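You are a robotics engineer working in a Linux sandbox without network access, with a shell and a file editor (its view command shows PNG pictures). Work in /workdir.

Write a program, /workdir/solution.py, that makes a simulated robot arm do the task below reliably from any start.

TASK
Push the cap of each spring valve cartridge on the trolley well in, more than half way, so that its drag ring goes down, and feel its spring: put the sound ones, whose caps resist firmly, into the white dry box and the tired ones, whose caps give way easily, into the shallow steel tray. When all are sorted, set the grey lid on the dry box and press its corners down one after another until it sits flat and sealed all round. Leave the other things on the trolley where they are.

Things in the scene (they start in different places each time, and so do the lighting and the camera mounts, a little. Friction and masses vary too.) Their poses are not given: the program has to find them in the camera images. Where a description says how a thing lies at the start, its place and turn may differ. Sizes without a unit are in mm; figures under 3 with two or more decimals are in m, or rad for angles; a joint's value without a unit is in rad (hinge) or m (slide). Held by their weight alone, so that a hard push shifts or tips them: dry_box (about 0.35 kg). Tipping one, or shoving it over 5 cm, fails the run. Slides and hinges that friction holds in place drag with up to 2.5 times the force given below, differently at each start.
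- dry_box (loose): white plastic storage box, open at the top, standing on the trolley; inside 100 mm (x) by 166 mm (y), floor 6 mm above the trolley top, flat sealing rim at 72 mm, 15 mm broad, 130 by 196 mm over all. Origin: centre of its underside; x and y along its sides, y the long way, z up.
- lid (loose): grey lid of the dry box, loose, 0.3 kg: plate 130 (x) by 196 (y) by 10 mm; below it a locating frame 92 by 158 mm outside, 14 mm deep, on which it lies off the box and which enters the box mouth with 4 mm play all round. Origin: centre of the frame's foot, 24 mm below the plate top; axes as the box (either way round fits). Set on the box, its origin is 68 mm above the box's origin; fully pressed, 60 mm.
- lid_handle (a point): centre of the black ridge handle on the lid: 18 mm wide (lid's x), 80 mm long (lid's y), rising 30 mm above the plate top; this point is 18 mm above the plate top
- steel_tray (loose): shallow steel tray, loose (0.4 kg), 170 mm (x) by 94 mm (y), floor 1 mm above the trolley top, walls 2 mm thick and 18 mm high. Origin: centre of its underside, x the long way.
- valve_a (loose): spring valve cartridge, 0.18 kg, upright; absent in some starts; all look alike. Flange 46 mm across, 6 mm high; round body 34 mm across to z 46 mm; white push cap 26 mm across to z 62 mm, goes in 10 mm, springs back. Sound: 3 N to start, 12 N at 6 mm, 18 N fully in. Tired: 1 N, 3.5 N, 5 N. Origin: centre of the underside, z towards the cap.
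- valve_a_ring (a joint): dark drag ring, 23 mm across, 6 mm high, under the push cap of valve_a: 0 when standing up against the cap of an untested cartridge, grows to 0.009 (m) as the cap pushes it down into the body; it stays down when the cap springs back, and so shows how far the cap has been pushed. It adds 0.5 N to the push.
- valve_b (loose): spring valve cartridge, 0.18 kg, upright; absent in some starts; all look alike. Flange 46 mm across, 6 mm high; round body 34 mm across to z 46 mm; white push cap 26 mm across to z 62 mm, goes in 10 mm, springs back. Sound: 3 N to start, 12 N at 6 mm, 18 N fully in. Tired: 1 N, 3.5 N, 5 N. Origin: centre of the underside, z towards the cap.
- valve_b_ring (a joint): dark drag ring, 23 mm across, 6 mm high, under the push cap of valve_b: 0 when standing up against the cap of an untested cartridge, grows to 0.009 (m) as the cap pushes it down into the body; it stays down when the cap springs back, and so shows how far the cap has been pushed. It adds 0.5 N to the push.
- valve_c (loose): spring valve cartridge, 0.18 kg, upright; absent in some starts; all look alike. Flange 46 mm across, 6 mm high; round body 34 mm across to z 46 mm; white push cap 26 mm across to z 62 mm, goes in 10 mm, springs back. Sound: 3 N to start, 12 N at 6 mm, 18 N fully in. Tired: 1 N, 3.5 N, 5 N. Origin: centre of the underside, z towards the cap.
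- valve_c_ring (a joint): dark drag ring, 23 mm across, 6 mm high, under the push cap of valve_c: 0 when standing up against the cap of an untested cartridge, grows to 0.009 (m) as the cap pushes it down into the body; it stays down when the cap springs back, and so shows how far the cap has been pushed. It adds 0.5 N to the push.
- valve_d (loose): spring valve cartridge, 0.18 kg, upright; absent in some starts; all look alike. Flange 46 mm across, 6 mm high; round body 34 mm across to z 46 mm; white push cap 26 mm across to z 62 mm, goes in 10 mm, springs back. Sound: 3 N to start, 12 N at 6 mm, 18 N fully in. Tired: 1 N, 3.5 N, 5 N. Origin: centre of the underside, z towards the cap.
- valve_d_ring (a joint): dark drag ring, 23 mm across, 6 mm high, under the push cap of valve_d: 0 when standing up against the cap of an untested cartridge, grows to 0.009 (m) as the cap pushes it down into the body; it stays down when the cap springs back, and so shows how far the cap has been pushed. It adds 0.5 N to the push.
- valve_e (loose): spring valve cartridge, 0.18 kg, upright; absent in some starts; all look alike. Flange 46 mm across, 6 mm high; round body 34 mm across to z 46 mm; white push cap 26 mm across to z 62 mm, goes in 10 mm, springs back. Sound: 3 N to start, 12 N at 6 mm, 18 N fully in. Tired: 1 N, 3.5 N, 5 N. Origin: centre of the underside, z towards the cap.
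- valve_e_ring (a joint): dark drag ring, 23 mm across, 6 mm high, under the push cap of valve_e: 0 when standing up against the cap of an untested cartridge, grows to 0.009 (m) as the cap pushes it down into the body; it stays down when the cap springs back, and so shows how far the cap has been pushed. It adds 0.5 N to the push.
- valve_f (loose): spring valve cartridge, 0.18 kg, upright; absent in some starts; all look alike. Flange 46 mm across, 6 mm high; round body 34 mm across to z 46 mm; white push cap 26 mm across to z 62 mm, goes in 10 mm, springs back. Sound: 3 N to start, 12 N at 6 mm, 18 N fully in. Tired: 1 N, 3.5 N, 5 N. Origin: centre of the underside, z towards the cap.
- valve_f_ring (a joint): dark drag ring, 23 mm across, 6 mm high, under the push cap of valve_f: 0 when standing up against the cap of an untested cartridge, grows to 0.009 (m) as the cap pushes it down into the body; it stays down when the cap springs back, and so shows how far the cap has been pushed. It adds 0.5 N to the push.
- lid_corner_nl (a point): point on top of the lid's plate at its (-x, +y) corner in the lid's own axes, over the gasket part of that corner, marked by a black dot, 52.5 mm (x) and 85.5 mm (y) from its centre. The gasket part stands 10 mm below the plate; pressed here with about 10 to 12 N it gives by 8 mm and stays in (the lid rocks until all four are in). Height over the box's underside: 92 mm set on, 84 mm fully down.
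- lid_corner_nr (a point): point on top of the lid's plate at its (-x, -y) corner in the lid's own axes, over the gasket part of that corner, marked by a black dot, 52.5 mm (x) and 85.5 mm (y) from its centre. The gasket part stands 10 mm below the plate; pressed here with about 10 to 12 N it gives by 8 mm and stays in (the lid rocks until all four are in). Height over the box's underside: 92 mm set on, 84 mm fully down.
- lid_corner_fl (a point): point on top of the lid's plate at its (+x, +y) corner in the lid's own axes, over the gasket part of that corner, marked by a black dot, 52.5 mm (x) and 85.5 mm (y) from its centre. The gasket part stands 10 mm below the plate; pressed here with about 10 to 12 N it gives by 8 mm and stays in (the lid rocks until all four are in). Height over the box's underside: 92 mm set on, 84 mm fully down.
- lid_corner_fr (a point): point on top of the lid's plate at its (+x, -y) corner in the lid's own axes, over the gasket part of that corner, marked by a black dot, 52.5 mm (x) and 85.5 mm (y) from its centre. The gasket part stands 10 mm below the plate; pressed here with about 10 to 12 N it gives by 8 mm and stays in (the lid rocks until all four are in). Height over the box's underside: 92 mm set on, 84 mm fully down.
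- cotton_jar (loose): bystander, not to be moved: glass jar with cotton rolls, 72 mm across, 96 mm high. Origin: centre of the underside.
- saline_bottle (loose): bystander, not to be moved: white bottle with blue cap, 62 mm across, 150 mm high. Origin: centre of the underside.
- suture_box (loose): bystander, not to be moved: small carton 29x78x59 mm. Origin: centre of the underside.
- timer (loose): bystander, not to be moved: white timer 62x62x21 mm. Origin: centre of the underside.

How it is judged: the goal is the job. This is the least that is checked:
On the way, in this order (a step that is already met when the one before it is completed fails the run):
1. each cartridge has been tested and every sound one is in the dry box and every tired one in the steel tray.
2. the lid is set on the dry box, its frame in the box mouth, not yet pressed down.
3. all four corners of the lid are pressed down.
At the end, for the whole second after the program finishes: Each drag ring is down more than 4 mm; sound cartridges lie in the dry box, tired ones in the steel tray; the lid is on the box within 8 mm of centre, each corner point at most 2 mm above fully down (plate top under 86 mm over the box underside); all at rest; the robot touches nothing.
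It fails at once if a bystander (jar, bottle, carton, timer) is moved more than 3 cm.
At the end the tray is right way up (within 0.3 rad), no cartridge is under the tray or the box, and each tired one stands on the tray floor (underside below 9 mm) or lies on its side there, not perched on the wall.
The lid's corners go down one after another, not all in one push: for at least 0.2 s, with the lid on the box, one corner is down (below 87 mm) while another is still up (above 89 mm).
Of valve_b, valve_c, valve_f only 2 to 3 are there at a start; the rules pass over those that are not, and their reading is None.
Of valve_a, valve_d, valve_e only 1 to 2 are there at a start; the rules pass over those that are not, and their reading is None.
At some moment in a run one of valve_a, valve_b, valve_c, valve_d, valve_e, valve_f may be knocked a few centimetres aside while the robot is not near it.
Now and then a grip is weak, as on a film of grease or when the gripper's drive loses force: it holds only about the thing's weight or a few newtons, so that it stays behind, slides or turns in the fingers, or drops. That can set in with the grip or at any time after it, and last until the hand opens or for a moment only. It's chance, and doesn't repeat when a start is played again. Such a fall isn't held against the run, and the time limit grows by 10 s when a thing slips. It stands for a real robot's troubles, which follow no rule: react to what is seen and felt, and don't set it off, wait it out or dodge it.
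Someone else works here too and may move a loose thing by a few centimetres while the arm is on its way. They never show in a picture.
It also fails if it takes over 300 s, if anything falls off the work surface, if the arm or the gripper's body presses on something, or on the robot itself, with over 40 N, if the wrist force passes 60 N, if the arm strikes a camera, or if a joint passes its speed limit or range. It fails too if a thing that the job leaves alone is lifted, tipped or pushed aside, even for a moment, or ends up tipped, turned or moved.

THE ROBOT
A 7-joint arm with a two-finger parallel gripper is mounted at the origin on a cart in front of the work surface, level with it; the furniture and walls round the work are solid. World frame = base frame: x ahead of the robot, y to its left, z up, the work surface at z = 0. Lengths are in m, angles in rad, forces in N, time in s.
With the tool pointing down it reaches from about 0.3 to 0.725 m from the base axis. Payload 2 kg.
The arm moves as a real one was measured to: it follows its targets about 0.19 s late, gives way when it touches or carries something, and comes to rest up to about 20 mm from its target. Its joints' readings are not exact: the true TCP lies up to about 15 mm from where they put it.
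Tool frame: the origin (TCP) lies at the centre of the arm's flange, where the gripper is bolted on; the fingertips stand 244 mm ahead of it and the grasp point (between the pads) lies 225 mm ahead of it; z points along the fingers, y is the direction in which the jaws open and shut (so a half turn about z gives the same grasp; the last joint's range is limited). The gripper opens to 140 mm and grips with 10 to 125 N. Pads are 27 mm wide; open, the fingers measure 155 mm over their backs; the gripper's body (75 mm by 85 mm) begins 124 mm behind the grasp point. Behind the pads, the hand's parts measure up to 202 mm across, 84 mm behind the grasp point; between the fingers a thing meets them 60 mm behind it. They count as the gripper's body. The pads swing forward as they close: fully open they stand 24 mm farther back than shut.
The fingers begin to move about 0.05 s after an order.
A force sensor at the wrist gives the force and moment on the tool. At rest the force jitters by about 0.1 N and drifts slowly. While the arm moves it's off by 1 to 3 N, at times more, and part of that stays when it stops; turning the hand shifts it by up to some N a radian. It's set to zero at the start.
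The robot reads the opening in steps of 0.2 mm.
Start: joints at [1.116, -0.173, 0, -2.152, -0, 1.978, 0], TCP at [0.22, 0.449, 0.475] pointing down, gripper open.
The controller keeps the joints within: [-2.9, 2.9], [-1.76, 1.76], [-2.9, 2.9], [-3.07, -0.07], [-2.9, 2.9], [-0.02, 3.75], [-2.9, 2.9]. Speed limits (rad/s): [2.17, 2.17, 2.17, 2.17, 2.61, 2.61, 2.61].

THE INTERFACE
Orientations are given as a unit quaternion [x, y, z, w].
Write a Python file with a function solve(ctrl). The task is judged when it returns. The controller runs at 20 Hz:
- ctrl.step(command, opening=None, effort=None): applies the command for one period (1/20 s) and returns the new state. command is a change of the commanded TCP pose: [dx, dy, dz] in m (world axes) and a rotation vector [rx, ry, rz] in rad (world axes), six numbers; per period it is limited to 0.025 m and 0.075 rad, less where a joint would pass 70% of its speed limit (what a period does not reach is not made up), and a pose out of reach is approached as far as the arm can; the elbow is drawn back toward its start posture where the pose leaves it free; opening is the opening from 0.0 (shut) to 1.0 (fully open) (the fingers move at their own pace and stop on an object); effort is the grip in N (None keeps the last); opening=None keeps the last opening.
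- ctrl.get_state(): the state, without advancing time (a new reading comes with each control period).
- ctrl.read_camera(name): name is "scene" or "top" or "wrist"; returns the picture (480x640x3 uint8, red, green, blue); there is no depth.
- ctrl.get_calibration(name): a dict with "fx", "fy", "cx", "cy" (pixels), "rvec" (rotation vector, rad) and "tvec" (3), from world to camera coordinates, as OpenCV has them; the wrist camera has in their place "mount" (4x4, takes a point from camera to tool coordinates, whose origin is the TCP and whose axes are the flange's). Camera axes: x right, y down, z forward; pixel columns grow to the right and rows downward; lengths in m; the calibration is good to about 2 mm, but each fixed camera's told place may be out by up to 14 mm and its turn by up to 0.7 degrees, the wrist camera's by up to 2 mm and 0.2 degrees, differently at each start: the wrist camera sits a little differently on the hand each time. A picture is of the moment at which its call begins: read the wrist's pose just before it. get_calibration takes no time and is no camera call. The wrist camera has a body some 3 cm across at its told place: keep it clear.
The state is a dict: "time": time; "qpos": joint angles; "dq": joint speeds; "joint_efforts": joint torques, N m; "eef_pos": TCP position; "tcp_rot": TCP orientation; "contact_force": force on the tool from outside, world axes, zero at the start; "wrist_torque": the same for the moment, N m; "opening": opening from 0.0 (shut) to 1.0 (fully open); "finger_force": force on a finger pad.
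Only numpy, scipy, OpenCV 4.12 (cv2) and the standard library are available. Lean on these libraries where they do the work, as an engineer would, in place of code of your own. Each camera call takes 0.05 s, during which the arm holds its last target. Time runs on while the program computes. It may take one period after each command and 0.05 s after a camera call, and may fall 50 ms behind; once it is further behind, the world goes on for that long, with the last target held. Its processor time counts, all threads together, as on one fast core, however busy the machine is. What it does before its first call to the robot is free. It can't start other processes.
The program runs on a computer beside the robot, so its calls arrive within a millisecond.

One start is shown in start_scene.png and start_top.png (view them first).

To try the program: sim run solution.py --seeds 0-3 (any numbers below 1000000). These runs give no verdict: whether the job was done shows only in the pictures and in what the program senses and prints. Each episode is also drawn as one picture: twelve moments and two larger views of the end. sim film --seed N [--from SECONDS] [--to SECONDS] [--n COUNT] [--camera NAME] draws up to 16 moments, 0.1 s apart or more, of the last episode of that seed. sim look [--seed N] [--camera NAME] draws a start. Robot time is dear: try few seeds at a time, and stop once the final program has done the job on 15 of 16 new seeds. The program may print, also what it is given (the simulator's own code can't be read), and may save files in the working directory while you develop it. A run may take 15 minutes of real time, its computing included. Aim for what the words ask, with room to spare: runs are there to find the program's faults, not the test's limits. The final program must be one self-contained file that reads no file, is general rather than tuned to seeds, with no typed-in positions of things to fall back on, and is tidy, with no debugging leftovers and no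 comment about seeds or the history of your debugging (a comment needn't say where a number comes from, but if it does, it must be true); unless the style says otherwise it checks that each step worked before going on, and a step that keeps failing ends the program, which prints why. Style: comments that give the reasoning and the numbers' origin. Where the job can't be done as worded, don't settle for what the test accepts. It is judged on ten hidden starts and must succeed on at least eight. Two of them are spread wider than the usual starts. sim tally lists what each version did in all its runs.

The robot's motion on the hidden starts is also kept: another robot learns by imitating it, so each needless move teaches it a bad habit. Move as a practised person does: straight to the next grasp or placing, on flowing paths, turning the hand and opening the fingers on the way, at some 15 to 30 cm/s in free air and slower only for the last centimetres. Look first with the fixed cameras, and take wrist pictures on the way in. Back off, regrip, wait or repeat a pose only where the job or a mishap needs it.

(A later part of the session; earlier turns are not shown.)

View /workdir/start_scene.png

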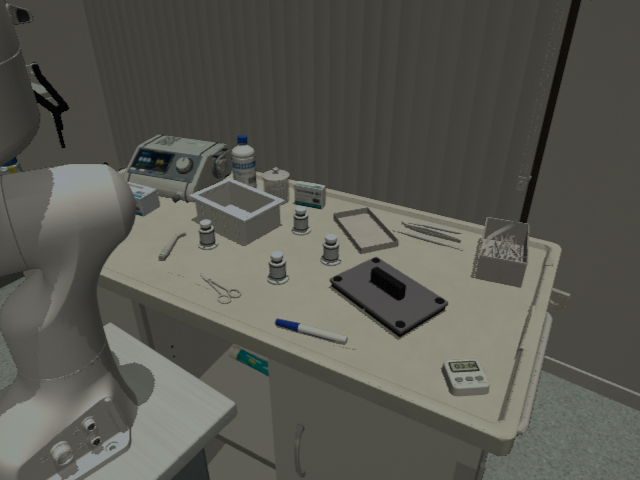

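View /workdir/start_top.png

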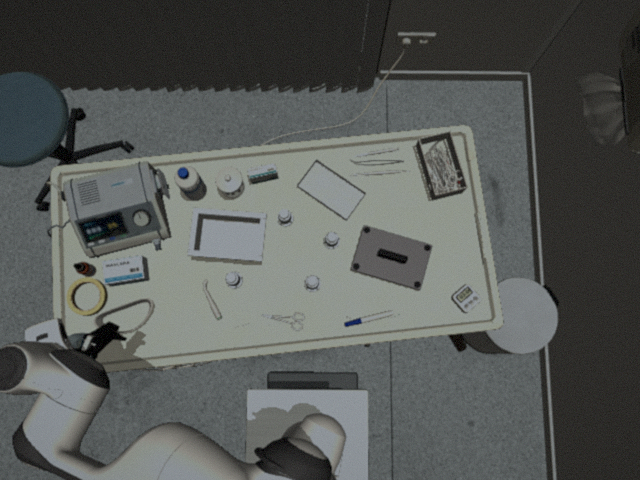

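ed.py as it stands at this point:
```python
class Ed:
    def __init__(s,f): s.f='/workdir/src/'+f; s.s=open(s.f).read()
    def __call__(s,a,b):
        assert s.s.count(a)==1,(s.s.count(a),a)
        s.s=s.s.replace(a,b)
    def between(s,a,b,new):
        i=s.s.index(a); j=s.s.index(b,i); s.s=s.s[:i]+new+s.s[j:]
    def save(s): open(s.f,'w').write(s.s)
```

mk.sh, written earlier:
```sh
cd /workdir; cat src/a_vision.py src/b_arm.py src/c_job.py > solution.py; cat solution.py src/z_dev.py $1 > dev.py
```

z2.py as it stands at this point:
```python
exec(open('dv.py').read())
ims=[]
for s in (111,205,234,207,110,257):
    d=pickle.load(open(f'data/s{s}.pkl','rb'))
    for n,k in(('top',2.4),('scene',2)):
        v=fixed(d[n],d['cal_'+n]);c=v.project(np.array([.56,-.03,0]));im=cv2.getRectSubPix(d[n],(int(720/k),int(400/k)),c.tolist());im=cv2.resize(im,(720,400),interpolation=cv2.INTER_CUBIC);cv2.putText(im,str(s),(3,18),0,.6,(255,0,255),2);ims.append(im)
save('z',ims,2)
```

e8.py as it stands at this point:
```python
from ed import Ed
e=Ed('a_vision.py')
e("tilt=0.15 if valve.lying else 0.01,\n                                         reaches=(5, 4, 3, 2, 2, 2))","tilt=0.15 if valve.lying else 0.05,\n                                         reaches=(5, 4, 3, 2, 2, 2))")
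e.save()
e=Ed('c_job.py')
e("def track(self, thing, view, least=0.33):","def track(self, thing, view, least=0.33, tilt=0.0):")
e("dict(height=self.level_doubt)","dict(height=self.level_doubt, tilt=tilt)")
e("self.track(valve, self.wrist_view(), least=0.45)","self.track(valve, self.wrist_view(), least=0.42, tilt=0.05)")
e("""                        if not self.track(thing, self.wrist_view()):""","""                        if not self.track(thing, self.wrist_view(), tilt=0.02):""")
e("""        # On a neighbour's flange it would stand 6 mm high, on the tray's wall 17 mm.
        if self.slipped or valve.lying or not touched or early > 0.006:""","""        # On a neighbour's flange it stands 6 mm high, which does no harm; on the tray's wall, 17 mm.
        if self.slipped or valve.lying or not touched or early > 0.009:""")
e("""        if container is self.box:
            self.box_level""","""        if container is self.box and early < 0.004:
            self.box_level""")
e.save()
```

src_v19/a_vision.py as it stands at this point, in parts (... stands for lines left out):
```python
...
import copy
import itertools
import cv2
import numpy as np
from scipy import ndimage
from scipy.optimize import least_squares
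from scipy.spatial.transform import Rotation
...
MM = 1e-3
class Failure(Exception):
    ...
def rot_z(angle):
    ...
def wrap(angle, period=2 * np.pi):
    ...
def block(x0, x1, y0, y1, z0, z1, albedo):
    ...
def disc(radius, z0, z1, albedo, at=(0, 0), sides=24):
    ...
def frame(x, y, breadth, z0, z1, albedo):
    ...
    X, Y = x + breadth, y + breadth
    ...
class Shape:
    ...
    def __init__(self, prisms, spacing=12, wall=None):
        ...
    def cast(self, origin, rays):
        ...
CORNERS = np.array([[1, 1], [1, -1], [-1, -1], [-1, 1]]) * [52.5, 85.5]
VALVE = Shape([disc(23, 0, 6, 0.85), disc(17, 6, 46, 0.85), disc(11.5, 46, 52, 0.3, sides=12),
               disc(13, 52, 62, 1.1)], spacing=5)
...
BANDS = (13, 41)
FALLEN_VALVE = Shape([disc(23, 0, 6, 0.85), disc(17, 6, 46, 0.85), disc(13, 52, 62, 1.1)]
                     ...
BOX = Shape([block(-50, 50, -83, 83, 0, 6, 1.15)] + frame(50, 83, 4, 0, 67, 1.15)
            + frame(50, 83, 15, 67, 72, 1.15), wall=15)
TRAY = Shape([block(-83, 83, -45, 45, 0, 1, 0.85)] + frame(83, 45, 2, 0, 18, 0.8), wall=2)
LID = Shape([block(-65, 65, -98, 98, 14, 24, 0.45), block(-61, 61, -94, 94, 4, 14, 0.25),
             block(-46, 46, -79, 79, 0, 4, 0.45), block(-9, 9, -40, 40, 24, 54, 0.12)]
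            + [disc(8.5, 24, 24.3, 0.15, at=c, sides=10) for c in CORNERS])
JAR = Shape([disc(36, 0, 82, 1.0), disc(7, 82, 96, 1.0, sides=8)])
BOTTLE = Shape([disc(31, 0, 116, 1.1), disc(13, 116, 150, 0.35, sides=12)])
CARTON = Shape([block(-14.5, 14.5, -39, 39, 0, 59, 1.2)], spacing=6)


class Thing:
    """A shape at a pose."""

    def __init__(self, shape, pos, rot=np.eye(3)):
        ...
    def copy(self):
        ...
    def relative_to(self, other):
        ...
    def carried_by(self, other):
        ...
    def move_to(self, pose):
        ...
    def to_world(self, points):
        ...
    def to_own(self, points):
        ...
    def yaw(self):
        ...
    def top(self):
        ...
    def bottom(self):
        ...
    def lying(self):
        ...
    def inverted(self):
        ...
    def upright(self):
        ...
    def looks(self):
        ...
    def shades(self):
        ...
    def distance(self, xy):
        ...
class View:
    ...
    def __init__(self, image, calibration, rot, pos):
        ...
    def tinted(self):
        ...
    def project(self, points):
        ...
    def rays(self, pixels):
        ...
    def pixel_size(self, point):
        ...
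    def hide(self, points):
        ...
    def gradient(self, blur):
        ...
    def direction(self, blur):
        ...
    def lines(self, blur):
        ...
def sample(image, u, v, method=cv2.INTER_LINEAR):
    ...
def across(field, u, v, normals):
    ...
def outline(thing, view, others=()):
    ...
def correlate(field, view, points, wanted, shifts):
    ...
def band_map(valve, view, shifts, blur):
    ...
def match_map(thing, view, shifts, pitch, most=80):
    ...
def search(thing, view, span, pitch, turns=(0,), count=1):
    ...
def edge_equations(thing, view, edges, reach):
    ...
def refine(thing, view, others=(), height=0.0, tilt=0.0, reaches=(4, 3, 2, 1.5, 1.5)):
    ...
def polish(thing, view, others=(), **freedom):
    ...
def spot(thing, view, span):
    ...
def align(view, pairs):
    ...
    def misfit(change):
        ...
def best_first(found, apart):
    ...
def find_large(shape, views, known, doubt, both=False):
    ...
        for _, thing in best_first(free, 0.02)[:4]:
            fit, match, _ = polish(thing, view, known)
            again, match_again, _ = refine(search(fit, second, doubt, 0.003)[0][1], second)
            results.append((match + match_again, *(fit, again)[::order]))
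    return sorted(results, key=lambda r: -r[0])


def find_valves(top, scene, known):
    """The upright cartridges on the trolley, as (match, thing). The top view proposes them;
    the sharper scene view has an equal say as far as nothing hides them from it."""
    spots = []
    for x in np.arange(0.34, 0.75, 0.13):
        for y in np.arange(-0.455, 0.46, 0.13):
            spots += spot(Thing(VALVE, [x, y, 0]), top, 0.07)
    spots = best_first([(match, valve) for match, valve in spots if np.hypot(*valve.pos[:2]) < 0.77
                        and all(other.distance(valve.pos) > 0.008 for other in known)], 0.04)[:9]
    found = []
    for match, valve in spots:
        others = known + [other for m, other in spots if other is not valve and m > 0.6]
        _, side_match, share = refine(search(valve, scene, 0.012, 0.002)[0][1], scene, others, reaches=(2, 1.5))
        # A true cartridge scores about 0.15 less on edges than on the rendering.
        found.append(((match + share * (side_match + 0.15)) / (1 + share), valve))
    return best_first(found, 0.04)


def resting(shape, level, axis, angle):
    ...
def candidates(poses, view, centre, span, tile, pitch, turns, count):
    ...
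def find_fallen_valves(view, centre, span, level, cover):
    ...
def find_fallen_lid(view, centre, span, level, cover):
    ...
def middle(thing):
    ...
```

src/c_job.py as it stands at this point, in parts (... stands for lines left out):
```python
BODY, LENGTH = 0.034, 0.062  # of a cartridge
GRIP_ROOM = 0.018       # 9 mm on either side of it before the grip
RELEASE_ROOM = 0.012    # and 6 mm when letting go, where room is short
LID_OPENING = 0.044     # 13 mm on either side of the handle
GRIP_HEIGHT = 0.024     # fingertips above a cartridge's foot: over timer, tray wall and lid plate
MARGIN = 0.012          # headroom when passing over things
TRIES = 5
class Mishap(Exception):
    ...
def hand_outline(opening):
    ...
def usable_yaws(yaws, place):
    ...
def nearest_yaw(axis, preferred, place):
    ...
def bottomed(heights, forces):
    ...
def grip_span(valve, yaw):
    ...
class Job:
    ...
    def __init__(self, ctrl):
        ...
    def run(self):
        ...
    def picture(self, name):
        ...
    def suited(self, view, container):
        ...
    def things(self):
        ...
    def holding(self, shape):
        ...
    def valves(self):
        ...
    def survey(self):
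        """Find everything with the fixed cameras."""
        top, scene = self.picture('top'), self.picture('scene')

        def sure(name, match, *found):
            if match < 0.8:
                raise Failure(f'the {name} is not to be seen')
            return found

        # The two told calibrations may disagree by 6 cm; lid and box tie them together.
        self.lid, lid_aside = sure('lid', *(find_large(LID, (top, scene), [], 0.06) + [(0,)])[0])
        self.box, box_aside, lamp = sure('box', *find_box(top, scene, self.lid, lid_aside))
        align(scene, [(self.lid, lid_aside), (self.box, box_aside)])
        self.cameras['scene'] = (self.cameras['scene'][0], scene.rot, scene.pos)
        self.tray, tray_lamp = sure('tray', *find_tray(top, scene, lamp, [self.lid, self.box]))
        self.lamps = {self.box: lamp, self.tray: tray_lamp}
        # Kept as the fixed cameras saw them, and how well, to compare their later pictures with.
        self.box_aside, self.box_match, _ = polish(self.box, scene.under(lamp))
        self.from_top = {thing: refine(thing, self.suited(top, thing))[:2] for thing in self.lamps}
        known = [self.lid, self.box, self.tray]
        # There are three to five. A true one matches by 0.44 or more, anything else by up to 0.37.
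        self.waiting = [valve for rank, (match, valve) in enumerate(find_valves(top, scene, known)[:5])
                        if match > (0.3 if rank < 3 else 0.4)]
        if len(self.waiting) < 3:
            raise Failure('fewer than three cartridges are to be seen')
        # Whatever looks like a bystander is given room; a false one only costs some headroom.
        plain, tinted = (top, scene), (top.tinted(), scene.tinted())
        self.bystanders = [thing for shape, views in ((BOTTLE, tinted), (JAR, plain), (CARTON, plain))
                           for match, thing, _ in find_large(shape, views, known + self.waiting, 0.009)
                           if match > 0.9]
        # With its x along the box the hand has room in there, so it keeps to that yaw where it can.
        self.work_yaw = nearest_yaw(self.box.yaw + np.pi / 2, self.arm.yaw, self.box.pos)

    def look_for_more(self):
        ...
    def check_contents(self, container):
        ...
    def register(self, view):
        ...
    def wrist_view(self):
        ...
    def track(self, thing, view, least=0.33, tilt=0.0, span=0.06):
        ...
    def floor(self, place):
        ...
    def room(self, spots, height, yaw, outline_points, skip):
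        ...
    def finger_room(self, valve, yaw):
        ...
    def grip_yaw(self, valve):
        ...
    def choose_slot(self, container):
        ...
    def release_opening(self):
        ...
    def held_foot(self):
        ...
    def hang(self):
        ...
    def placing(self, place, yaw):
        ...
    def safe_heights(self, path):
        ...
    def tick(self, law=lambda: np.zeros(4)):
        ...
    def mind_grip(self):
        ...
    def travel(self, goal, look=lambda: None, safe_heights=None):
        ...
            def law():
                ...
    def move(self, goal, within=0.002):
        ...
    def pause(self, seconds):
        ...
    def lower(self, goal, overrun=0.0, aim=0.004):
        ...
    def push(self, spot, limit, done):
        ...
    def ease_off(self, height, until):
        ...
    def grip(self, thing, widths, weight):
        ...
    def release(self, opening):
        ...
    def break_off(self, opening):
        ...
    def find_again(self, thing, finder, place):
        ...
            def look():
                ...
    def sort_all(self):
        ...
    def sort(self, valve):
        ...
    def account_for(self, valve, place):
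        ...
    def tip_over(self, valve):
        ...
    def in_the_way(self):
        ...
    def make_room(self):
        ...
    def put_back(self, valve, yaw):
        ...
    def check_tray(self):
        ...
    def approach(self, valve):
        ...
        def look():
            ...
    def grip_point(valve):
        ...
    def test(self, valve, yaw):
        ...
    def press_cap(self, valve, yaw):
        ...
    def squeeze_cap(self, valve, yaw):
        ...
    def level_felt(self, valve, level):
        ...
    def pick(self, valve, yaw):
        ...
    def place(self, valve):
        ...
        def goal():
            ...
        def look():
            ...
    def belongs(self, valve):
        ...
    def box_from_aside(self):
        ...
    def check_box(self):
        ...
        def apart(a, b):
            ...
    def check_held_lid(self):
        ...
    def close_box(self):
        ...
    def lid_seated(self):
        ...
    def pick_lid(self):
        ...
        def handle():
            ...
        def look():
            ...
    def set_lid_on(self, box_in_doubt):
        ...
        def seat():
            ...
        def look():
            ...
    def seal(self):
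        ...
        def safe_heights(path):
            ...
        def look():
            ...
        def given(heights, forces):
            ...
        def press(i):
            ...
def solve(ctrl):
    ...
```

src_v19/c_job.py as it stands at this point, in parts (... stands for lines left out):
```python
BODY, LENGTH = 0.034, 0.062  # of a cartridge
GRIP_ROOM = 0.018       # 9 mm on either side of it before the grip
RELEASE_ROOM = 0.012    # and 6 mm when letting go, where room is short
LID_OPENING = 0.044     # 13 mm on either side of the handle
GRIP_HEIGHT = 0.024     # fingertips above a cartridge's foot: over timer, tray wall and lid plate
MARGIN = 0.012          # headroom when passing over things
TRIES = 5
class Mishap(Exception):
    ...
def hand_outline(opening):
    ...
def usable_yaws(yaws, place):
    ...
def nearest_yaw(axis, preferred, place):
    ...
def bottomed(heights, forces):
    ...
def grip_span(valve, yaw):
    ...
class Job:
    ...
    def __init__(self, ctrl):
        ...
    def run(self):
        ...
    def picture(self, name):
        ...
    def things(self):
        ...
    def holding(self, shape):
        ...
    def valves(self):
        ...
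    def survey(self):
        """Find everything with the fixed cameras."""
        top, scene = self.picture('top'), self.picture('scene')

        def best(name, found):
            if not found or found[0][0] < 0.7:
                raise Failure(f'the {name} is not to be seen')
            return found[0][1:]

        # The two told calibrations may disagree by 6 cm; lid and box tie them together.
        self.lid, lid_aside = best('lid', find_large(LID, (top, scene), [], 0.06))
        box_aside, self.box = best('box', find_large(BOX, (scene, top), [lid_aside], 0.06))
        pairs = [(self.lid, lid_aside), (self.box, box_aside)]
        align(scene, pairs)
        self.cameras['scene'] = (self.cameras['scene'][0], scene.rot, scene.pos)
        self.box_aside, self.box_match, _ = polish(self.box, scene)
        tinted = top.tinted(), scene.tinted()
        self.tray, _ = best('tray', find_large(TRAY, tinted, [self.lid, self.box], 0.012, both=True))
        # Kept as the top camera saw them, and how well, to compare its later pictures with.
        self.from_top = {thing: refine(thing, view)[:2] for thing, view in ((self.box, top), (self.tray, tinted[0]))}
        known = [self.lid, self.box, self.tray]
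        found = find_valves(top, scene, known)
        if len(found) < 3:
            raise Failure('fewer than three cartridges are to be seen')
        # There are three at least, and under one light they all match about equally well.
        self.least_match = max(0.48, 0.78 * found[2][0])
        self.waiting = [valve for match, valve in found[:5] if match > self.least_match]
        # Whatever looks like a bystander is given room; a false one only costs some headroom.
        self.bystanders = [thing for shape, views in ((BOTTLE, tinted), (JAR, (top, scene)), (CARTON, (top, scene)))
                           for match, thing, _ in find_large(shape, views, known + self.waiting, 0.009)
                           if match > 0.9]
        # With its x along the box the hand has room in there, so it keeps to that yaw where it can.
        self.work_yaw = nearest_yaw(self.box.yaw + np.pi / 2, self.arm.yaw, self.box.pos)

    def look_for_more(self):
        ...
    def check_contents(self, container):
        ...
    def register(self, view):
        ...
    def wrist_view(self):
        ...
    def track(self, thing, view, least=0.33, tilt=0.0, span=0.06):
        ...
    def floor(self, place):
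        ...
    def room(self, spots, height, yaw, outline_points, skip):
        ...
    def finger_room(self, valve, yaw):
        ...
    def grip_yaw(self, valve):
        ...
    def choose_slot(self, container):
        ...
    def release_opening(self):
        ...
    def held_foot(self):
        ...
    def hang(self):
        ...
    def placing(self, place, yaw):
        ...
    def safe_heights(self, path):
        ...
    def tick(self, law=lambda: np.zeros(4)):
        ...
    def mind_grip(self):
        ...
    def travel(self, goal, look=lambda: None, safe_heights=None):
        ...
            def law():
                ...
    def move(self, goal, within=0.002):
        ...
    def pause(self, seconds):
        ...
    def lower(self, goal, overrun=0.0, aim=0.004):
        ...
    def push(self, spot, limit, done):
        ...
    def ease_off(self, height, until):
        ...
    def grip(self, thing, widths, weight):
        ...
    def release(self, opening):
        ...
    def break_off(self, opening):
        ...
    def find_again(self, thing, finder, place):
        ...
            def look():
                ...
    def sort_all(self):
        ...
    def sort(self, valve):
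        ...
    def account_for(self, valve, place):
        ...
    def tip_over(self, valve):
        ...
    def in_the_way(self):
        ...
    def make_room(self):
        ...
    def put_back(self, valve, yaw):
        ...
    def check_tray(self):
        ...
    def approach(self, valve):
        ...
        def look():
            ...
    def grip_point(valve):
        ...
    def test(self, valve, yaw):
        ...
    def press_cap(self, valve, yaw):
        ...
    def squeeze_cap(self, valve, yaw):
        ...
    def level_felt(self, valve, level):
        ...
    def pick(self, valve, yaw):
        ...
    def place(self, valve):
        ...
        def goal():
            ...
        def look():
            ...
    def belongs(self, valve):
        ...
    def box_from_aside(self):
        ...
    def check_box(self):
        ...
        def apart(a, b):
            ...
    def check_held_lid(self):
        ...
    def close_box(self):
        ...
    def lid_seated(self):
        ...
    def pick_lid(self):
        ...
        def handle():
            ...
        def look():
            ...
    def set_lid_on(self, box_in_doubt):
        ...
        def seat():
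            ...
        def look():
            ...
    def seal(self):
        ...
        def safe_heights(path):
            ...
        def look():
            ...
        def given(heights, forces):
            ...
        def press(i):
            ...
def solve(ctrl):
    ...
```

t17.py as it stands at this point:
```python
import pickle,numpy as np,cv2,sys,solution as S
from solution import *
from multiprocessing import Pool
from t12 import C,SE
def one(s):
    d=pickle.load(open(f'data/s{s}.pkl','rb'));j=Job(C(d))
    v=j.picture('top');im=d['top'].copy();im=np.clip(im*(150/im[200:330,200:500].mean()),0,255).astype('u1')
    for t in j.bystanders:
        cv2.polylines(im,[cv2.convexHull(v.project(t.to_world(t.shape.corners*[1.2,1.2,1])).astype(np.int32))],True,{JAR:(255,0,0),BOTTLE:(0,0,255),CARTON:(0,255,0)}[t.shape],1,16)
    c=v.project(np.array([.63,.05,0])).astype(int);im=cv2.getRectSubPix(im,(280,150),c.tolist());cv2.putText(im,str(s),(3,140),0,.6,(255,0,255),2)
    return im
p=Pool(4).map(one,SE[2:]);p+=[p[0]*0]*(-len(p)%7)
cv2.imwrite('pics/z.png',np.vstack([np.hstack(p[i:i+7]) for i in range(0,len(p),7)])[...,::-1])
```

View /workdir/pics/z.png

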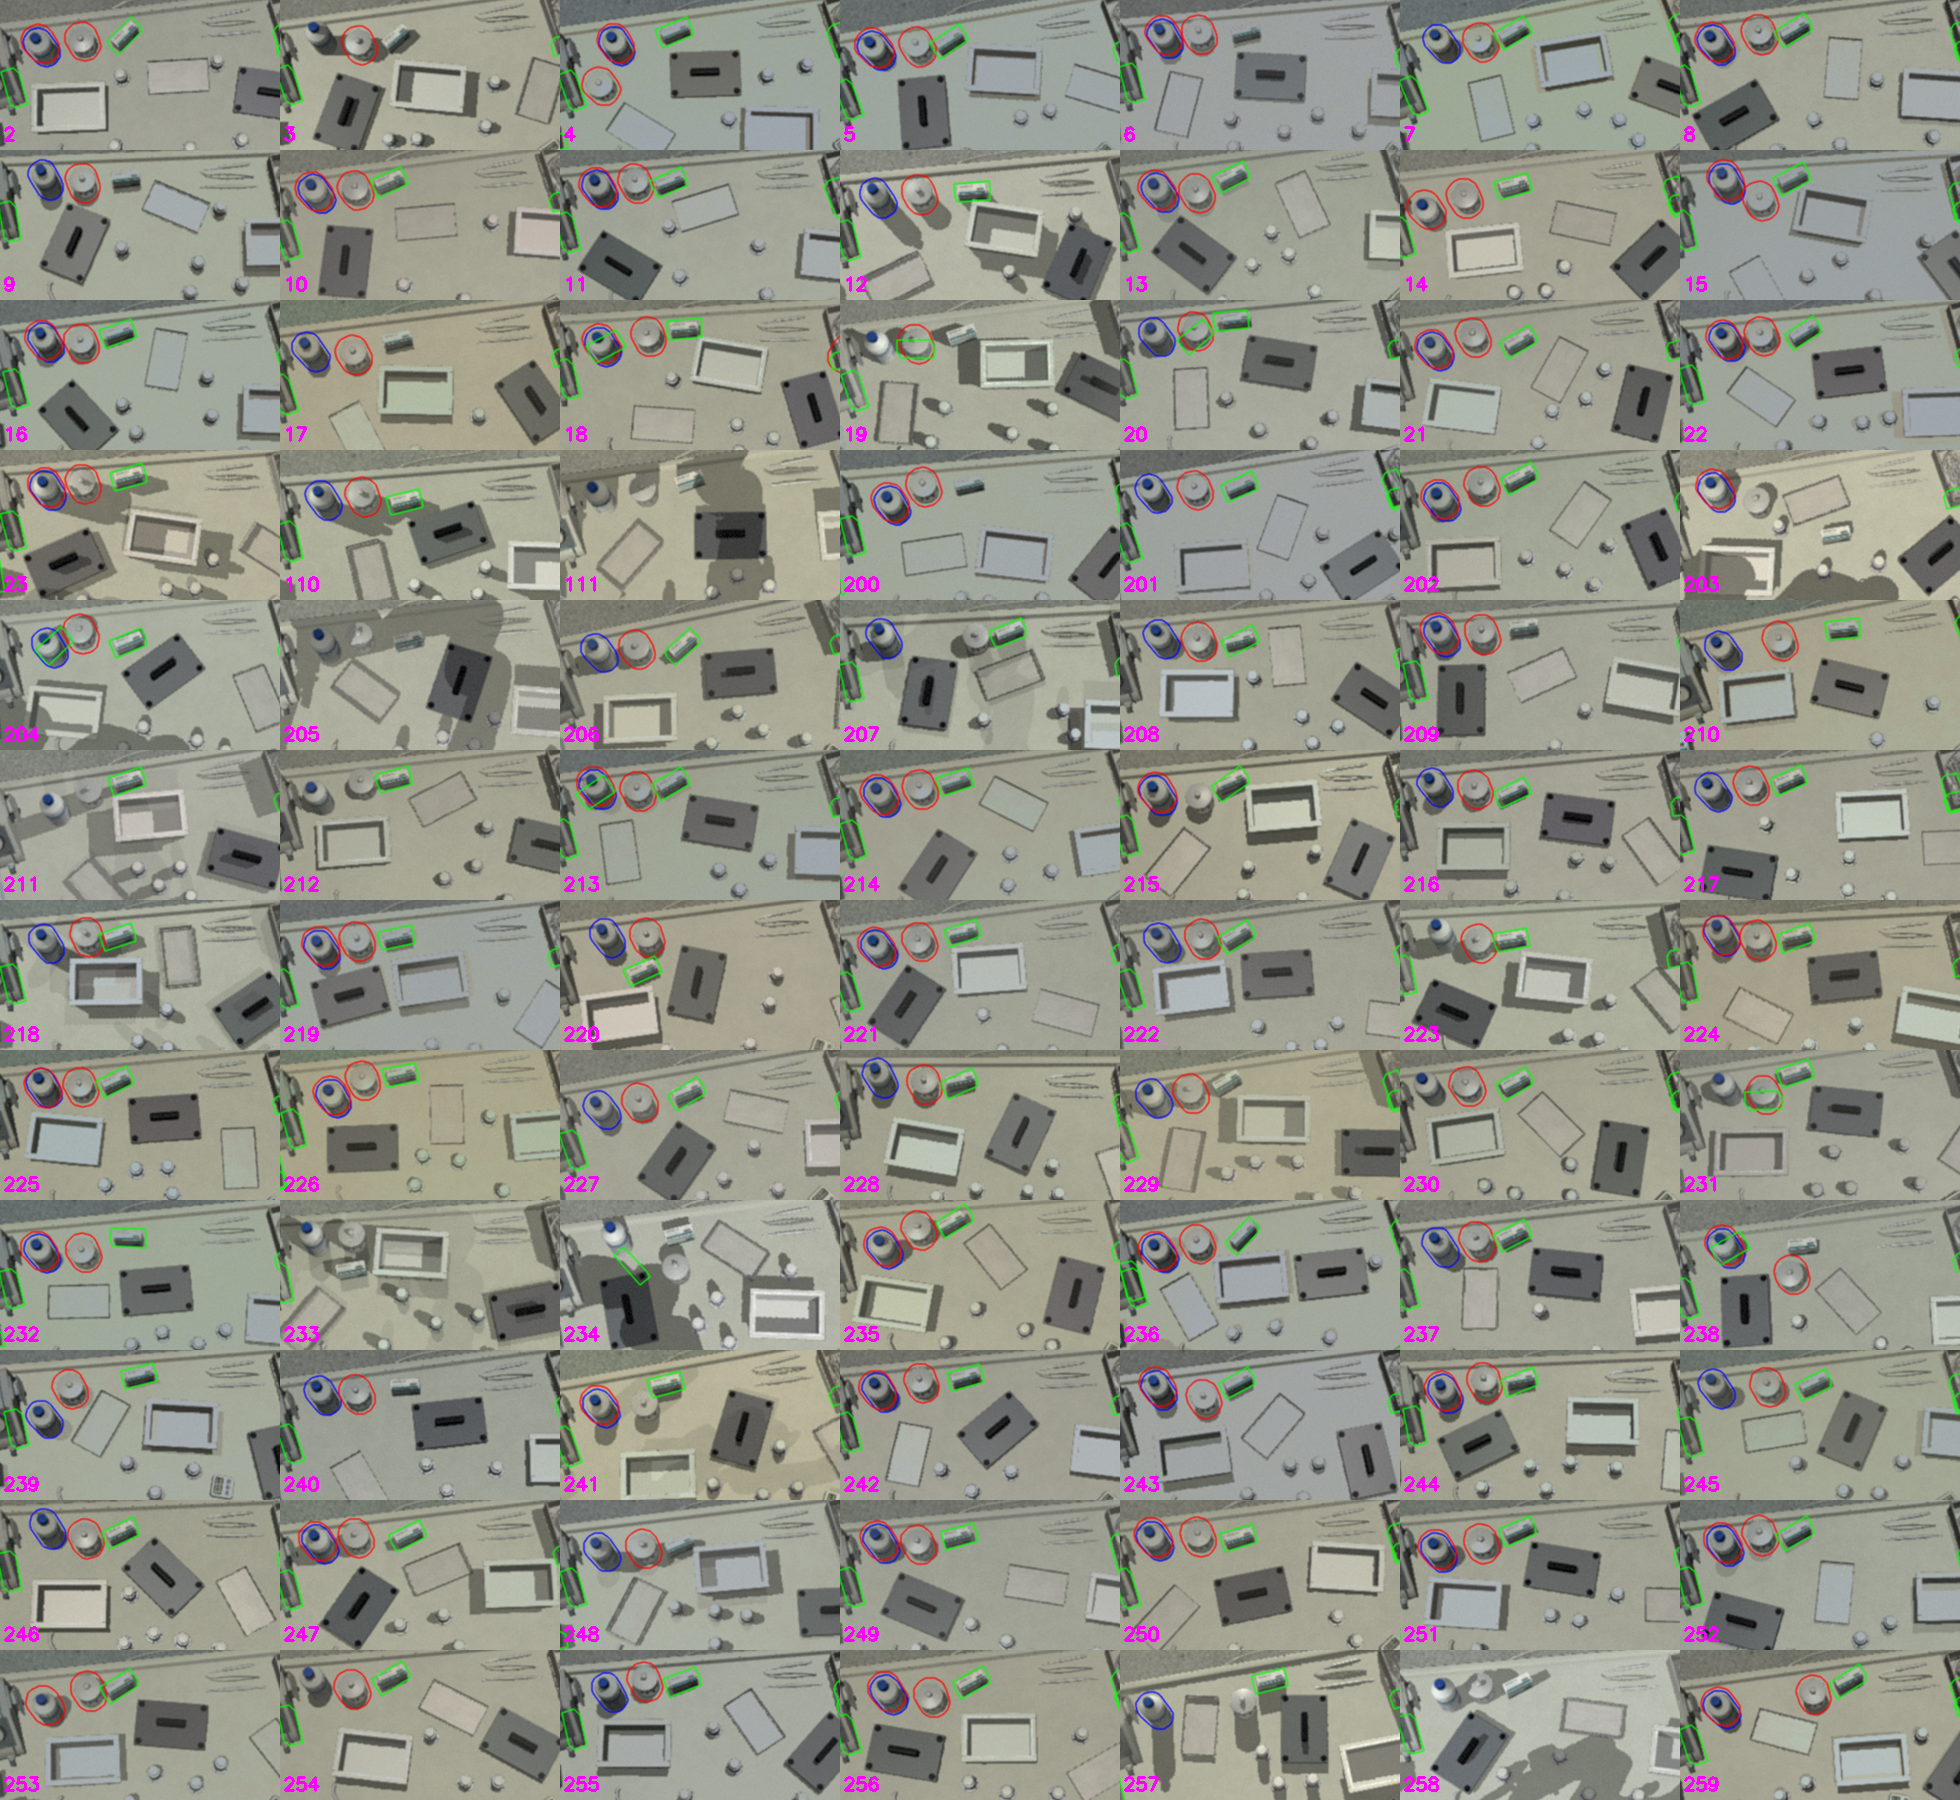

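```bash
cd /workdir; export OMP_NUM_THREADS=1 OPENBLAS_NUM_THREADS=1; cat > z3.py <<'E'
exec(open('dv.py').read())
ims=[]
for s in (203,233,205,6,200,234):
    d=pickle.load(open(f'data/s{s}.pkl','rb'))
    for n in('top','scene'):
        v=fixed(d[n],d['cal_'+n]);c=v.project(np.array([.58,.03,0]));im=cv2.getRectSubPix(d[n],(360,200),c.tolist())
        L=np.log(cv2.GaussianBlur(im.astype('f4'),(0,0),.7)+12);L-=np.median(L[80:130,120:240].reshape(-1,3),0)
        t=(L[...,1]+L[...,2])/2-L[...,0];b=L[...,2]-L[...,1]
        ims+=[np.clip(im*1.5,0,255).astype('u1'),np.clip(np.dstack([b*500,t*500,t*0]),0,255).astype('u1')]
save('z',[cv2.resize(i,None,fx=1.35,fy=1.35) for i in ims],4)
E
python3 z3.py
```

View /workdir/pics/z.png

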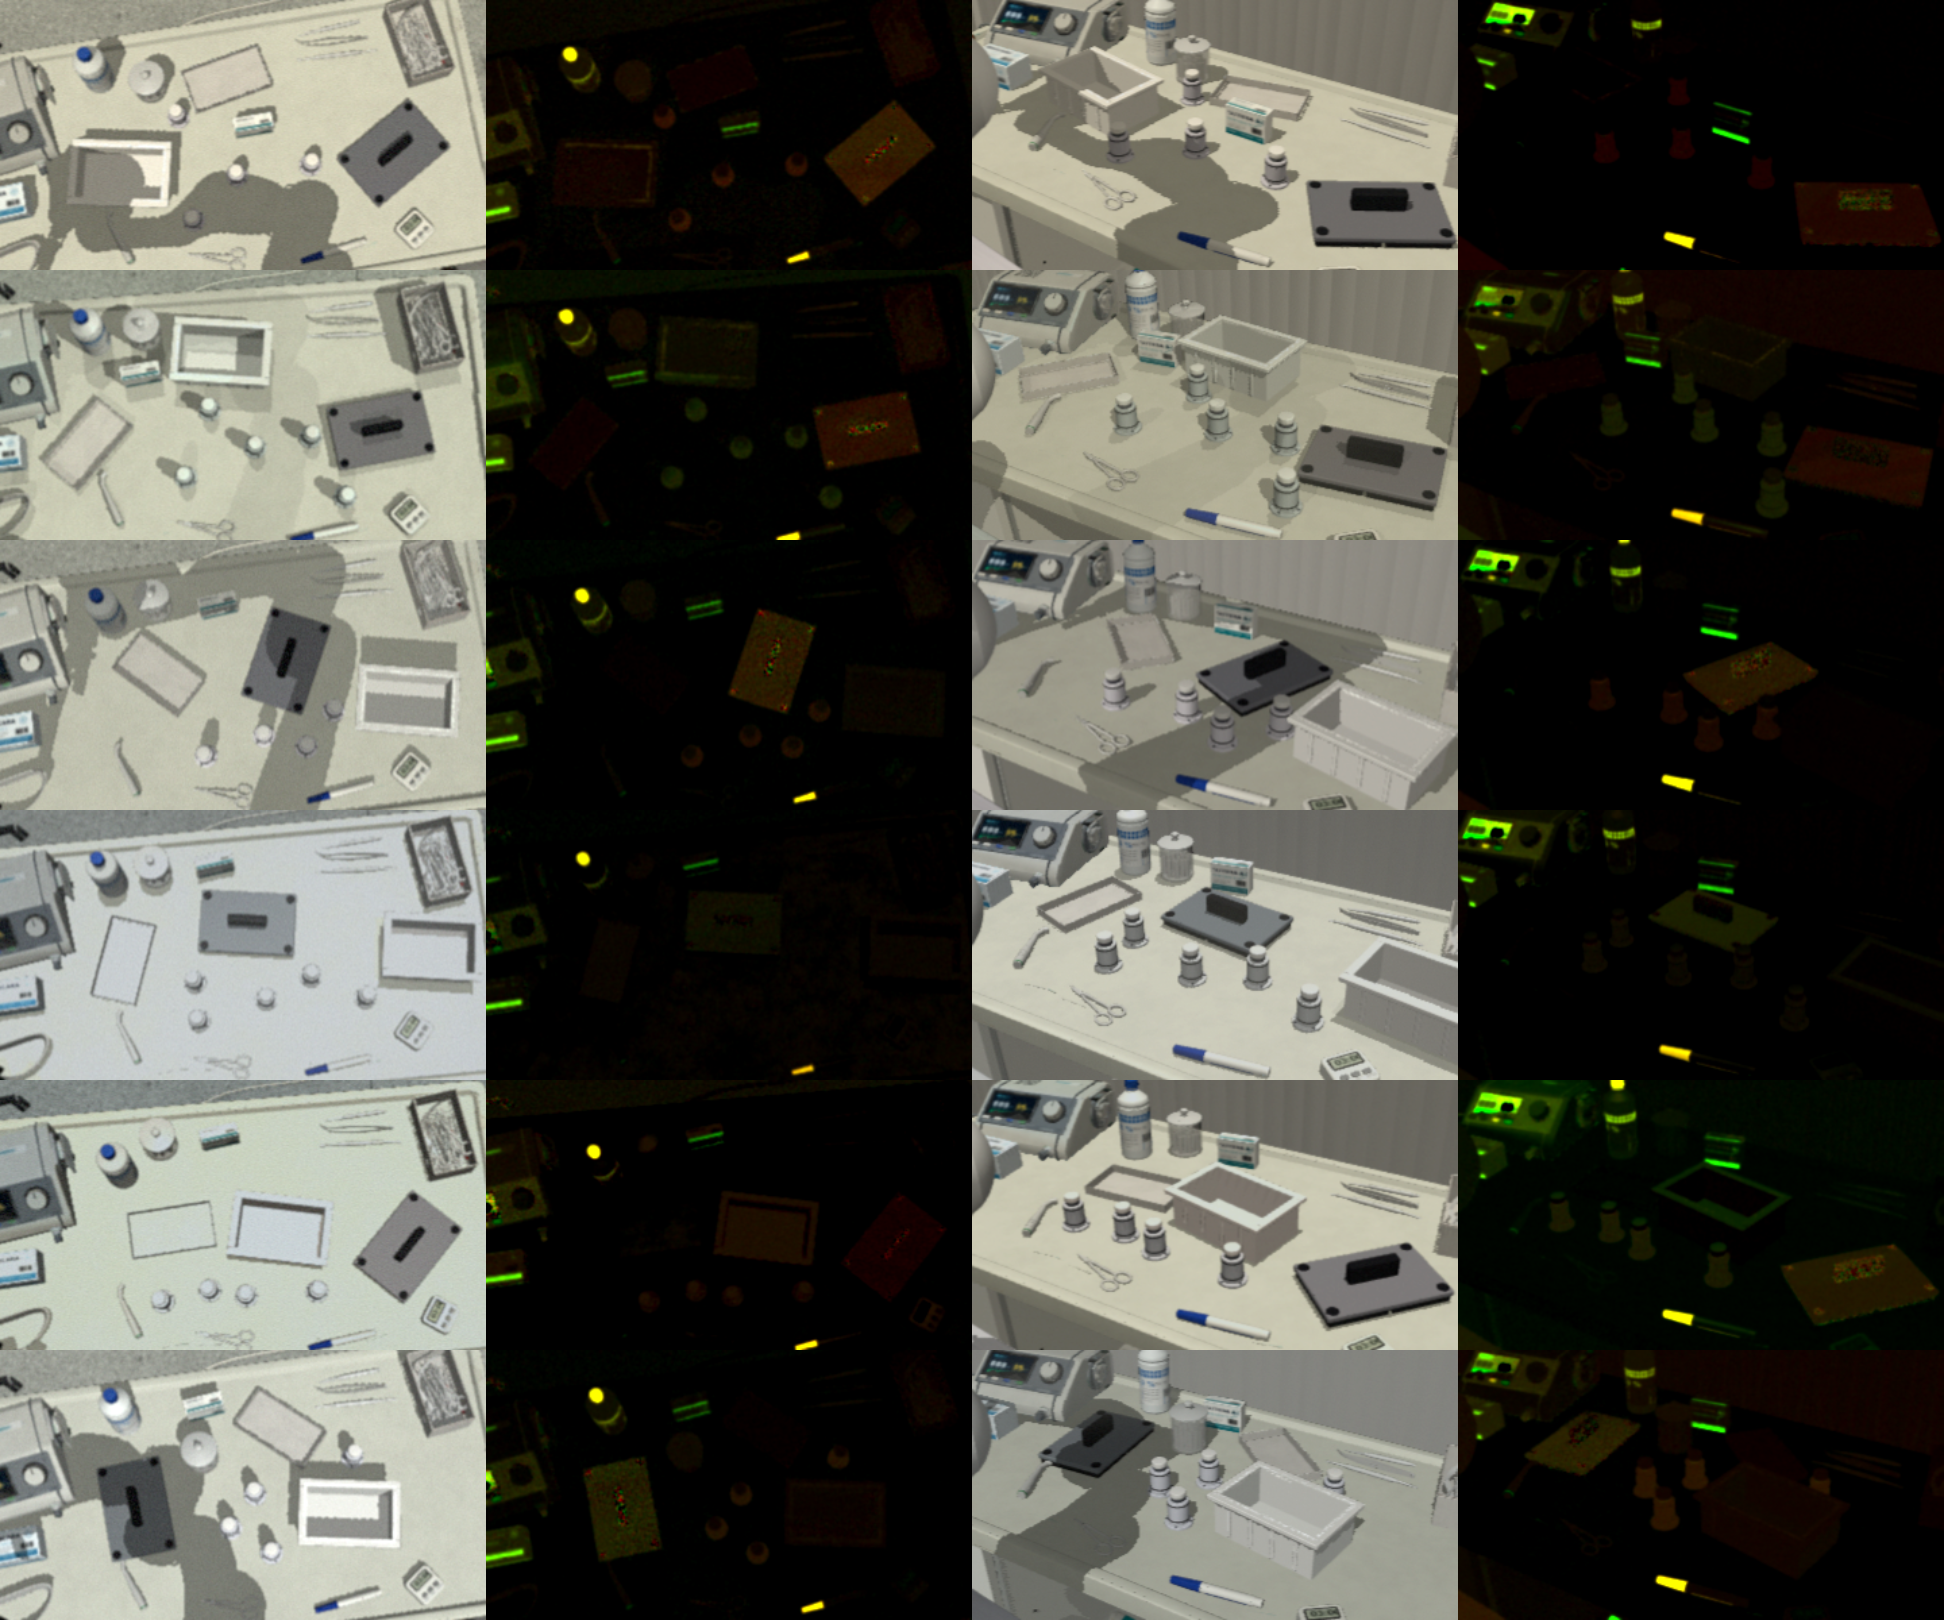

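```bash
cd /workdir; export OMP_NUM_THREADS=1 OPENBLAS_NUM_THREADS=1; cat > e16.py <<'E'
from ed import Ed
e=Ed('a_vision.py')
e("CARTON = Shape([block(-14.5, 14.5, -39, 39, 0, 59, 1.2)], spacing=6)","CARTON = Shape([block(-22, 22, -42, 42, 0, 59, 1.2)])  # oversize: it is placed only by a stripe on it")
e("def find_valves(",'''def find_bystanders(top, scene, lamp, known):
    """Bottle, carton and jar, so that they can be given room; a false one only costs some
    headroom. The timer is too low to be in the way."""
    red, green, blue = cv2.split(cv2.log(cv2.GaussianBlur(top.image.astype(np.float32), (0, 0), 0.7) + 12))

    def patches(tint, least, height):
        """Tinted patches, taken to lie at a height, as (centre, short side, long side, yaw)."""
        mask = cv2.morphologyEx(tint, cv2.MORPH_TOPHAT, np.ones((19, 19))) > least
        for contour in cv2.findContours(mask.astype(np.uint8), cv2.RETR_EXTERNAL, cv2.CHAIN_APPROX_SIMPLE)[0]:
            if len(contour) > 1:
                rays = top.rays(cv2.boxPoints(cv2.minAreaRect(contour)))
                corners = (top.pos + rays * (height - top.pos[2]) / rays[:, 2:]) * [1, 1, 0]
                short, long = sorted(np.diff(corners[:3], axis=0), key=np.linalg.norm)
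                yield corners.mean(0), np.linalg.norm(short), np.linalg.norm(long), np.arctan2(-long[0], long[1])

    # The bottle has a round blue cap, the carton a teal stripe along it.
    found = [Thing(BOTTLE, centre) for centre, short, long, _ in patches(blue - green, 0.3, 0.145)
             if 0.018 < short and long < 0.04]
    found += [Thing(CARTON, centre, rot_z(yaw)) for centre, _, long, yaw in patches(green - red, 0.16, 0.059)
              if 0.045 < long < 0.1]
    found = [thing for thing in found if np.hypot(*thing.pos[:2]) < 0.9 and all(k.distance(thing.pos) > 0 for k in known)]
    jars = [(match, jar) for light in (OVERHEAD, lamp)
            for match, jar, _ in find_large(JAR, (top.under(light), scene.under(light)), known + found, 0.009)]
    return found + [jar for rank, (match, jar) in enumerate(best_first(jars, 0.02)) if rank == 0 or match > 0.9]


def find_valves(''')
e("A true one matches by 0.44","A true one matches by 0.43") if 0 else 0
e.save()
e=Ed('c_job.py')
e.between("        # Whatever looks like a bystander","        # With its x along the box","""        self.bystanders = find_bystanders(top, scene, lamp, known + self.waiting)
""")
e("matches by 0.44 or more","matches by 0.43 or more")
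e.save()
E
grep -c find_bystanders src/a_vision.py; python3 e16.py; sh mk.sh; sed -i 's/t.shape.corners\*\[1.2,1.2,1\]/t.shape.corners*[1.1,1.1,1]/' t17.py; python3 t17.py
```

View /workdir/pics/z.png

```text
0
```

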